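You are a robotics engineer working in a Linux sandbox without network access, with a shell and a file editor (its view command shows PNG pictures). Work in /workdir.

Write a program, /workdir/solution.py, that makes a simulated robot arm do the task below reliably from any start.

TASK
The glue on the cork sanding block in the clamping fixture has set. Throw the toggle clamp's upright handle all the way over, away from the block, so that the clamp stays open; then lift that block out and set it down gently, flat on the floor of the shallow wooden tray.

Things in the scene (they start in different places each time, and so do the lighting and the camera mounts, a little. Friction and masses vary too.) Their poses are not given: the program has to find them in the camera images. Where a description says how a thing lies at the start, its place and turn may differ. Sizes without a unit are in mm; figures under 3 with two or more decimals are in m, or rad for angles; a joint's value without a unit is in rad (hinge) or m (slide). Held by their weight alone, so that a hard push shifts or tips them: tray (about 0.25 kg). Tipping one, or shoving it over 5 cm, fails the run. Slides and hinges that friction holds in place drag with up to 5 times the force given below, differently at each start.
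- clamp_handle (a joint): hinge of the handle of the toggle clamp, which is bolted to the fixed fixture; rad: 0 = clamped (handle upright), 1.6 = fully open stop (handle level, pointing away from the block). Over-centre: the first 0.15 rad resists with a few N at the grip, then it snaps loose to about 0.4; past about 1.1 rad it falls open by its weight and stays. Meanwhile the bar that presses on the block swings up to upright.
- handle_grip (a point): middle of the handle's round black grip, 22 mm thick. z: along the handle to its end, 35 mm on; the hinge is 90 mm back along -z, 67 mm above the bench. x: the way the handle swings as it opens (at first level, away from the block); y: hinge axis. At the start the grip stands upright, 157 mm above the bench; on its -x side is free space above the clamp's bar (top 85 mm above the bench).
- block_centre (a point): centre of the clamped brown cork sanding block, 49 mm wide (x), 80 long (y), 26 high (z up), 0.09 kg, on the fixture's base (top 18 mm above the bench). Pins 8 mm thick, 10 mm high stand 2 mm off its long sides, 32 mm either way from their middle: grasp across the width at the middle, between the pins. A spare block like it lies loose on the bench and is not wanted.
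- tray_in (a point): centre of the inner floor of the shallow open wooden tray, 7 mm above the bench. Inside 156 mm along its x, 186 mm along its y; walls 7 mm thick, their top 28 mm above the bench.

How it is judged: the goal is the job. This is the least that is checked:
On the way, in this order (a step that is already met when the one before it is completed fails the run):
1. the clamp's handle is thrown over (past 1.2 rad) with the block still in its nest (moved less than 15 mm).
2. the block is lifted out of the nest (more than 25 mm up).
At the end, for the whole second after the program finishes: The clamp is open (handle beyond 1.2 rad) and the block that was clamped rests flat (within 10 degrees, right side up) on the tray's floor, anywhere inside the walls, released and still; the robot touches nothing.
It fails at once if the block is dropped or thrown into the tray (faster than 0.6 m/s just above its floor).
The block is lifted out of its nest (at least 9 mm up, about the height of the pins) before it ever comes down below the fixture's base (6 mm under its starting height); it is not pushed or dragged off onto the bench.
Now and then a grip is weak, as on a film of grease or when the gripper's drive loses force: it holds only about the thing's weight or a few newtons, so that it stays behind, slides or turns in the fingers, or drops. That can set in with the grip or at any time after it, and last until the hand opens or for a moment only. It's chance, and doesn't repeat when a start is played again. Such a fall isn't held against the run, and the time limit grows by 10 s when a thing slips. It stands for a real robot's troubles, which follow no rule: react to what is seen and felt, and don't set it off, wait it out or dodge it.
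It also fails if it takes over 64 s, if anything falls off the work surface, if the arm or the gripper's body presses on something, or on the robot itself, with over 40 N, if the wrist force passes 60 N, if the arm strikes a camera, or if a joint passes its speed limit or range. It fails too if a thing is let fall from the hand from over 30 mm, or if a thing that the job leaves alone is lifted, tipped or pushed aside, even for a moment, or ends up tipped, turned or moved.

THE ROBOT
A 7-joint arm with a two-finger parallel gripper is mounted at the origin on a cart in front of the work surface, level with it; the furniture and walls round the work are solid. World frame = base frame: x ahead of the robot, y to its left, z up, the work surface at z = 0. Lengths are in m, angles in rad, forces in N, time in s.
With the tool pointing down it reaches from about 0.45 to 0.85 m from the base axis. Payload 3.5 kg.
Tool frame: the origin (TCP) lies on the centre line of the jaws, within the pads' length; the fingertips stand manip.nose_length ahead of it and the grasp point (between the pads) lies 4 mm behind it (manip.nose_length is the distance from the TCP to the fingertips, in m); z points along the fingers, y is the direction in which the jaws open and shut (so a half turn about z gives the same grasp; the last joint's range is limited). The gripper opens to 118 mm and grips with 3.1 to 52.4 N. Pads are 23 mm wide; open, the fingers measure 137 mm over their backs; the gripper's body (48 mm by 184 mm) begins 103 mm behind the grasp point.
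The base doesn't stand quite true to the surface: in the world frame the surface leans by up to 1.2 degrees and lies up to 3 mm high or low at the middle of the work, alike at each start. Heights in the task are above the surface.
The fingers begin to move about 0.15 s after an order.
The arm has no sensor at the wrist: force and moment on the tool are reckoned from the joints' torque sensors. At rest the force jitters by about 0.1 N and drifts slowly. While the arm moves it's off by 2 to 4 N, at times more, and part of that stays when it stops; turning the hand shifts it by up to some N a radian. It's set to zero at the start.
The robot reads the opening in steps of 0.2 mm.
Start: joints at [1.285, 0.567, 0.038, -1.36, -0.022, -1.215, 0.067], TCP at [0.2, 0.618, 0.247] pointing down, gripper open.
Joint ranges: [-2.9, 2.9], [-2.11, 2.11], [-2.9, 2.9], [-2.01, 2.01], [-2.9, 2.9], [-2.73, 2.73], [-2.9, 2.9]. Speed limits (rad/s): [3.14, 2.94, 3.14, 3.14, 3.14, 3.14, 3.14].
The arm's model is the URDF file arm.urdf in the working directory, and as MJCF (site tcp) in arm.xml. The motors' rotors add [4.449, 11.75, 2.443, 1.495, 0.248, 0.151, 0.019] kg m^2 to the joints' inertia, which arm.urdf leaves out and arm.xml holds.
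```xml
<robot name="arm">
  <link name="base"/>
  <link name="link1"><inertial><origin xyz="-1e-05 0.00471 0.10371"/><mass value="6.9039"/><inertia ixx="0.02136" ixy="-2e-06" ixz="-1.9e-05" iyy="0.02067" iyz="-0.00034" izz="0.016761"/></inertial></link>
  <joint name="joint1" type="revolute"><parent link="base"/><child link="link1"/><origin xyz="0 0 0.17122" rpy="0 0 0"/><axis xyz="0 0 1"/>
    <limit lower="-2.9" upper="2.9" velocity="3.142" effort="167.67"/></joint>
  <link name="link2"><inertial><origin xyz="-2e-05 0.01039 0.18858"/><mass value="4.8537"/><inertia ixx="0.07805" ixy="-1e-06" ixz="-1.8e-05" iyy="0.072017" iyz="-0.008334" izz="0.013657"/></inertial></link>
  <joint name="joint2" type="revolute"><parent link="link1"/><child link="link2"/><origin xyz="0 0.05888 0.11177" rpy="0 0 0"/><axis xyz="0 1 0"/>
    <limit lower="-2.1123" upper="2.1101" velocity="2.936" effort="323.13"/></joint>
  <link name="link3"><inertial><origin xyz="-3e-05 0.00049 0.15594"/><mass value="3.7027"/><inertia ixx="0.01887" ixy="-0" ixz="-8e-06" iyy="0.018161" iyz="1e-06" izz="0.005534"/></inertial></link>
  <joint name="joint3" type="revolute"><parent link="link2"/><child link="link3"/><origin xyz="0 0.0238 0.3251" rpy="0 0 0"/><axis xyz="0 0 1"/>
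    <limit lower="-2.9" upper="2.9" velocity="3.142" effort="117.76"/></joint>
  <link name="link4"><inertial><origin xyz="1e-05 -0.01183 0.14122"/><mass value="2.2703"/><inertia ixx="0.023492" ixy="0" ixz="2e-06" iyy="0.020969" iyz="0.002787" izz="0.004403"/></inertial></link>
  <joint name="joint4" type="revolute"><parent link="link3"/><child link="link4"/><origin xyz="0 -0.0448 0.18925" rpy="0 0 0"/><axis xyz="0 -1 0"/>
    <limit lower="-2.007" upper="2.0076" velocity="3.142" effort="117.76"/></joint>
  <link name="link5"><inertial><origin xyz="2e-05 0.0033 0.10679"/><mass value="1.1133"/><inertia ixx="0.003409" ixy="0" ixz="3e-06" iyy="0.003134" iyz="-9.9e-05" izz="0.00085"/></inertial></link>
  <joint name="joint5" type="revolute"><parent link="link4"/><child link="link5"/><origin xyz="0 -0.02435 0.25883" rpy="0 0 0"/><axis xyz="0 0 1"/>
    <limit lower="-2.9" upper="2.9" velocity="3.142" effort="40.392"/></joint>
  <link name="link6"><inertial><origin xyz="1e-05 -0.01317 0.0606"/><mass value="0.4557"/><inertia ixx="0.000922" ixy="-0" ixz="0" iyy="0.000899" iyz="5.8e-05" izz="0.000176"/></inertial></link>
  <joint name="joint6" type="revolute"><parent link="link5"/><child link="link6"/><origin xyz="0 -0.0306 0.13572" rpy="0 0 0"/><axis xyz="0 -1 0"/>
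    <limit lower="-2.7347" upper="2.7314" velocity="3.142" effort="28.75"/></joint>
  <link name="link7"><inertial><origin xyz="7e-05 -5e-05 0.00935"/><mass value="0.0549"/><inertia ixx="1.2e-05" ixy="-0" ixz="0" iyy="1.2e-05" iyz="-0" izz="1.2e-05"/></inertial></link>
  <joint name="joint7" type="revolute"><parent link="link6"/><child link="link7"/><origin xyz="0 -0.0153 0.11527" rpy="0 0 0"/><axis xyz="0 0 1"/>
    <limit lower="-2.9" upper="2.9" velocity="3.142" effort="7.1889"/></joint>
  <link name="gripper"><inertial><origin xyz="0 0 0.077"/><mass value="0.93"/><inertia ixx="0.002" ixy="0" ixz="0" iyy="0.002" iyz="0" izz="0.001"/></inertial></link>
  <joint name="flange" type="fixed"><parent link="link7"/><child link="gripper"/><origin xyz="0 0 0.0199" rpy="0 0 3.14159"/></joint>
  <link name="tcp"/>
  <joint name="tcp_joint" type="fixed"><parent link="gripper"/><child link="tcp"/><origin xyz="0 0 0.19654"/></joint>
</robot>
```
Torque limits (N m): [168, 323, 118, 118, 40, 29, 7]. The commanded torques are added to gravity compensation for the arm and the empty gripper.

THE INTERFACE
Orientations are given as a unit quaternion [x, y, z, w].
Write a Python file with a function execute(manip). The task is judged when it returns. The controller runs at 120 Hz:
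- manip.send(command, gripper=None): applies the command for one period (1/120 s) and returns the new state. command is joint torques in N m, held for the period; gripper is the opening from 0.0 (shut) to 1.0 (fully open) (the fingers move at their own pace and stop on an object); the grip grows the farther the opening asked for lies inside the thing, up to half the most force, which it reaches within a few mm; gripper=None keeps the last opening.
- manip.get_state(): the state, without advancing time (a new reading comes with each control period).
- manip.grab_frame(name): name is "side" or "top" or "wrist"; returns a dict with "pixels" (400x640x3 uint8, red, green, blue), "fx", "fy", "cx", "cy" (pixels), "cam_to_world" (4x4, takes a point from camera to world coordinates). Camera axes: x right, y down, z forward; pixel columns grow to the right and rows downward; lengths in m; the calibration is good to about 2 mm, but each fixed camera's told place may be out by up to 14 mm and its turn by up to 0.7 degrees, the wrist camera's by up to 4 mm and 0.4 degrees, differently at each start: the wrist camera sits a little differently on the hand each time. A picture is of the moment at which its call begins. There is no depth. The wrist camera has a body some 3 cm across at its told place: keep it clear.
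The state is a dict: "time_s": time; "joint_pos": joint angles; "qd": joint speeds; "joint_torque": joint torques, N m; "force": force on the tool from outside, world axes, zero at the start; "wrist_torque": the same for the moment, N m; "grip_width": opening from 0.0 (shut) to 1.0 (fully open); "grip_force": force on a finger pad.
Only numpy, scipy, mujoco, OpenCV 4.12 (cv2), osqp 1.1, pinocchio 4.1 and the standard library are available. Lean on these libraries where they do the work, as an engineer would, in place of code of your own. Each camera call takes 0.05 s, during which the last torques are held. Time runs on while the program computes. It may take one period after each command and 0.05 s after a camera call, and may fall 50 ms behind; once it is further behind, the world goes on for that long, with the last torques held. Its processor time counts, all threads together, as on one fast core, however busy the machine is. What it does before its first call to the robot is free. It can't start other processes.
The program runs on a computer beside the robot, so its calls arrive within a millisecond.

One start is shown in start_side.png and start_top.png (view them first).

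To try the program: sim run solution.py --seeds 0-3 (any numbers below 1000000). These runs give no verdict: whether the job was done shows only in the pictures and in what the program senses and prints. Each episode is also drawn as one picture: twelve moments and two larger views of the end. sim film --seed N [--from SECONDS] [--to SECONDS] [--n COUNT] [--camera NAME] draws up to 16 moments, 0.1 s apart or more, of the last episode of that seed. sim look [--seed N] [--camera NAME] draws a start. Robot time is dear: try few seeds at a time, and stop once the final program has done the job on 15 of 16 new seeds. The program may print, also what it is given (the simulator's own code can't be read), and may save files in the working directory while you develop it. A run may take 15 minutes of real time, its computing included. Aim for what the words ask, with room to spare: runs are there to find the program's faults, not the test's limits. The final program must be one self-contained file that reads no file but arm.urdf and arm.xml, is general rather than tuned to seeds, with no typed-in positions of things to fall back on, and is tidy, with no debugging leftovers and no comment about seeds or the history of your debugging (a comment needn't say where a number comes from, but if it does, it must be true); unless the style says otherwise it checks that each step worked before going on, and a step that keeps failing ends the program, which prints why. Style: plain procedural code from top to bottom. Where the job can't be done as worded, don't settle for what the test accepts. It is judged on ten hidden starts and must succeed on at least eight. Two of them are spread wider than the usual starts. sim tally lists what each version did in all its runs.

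View /workdir/start_side.png

View /workdir/start_top.png

```bash
cd /workdir; ls -la; cat arm.xml; sim --help; nproc; python3 -V
```

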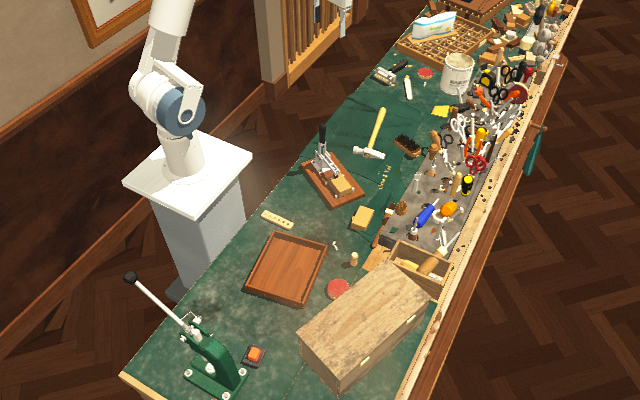

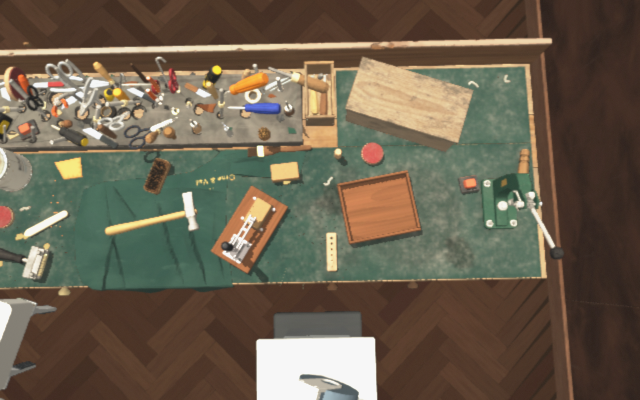

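```text
total 792
drwxr-xr-x  3 agent agent   4096 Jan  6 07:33 .
drwxr-xr-x 23 root  root    4096 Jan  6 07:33 ..
-rw-r--r--  1 agent agent   3471 Jan  1  1970 arm.urdf
-rw-r--r--  1 agent agent   2404 Jan  1  1970 arm.xml
drwxr-xr-x  2 agent agent   4096 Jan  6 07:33 pics
-rw-r--r--  1 agent agent 456084 Jan  1  1970 start_side.png
-rw-r--r--  1 agent agent 327933 Jan  1  1970 start_top.png
<mujoco model="arm">
  <compiler angle="radian" eulerseq="XYZ"/>
  <worldbody>
    <body name="link1" pos="0 0 0.17122" euler="0 0 0">
      <joint name="joint1" axis="0 0 1" range="-2.9 2.9" armature="4.45"/>
      <inertial pos="-1e-05 0.00471 0.10371" mass="6.9039" fullinertia="0.02136 0.02067 0.016761 -2e-06 -1.9e-05 -0.00034"/>
      <body name="link2" pos="0 0.05888 0.11177" euler="0 0 0">
        <joint name="joint2" axis="0 1 0" range="-2.1123 2.1101" armature="11.7"/>
        <inertial pos="-2e-05 0.01039 0.18858" mass="4.8537" fullinertia="0.07805 0.072017 0.013657 -1e-06 -1.8e-05 -0.008334"/>
        <body name="link3" pos="0 0.0238 0.3251" euler="0 0 0">
          <joint name="joint3" axis="0 0 1" range="-2.9 2.9" armature="2.44"/>
          <inertial pos="-3e-05 0.00049 0.15594" mass="3.7027" fullinertia="0.01887 0.018161 0.005534 -0 -8e-06 1e-06"/>
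          <body name="link4" pos="0 -0.0448 0.18925" euler="0 0 0">
            <joint name="joint4" axis="0 -1 0" range="-2.007 2.0076" armature="1.5"/>
            <inertial pos="1e-05 -0.01183 0.14122" mass="2.2703" fullinertia="0.023492 0.020969 0.004403 0 2e-06 0.002787"/>
            <body name="link5" pos="0 -0.02435 0.25883" euler="0 0 0">
              <joint name="joint5" axis="0 0 1" range="-2.9 2.9" armature="0.248"/>
              <inertial pos="2e-05 0.0033 0.10679" mass="1.1133" fullinertia="0.003409 0.003134 0.00085 0 3e-06 -9.9e-05"/>
              <body name="link6" pos="0 -0.0306 0.13572" euler="0 0 0">
                <joint name="joint6" axis="0 -1 0" range="-2.7347 2.7314" armature="0.151"/>
                <inertial pos="1e-05 -0.01317 0.0606" mass="0.4557" fullinertia="0.000922 0.000899 0.000176 -0 0 5.8e-05"/>
                <body name="link7" pos="0 -0.0153 0.11527" euler="0 0 0">
                  <joint name="joint7" axis="0 0 1" range="-2.9 2.9" armature="0.0186"/>
                  <inertial pos="7e-05 -5e-05 0.00935" mass="0.0549" fullinertia="1.2e-05 1.2e-05 1.2e-05 -0 0 -0"/>
                  <body name="gripper" pos="0 0 0.0199" euler="0 0 3.14159">
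                    <inertial pos="0 0 0.077" mass="0.93" diaginertia="0.002 0.002 0.001"/>
                    <site name="tcp" pos="0 0 0.19654"/>
                  </body>
                </body>
              </body>
            </body>
          </body>
        </body>
      </body>
    </body>
  </worldbody>
</mujoco>usage: sim [-h] {run,look,film,tally} ...

positional arguments:
  {run,look,film,tally}

options:
  -h, --help            show this help message and exit
4
Python 3.13.15
```

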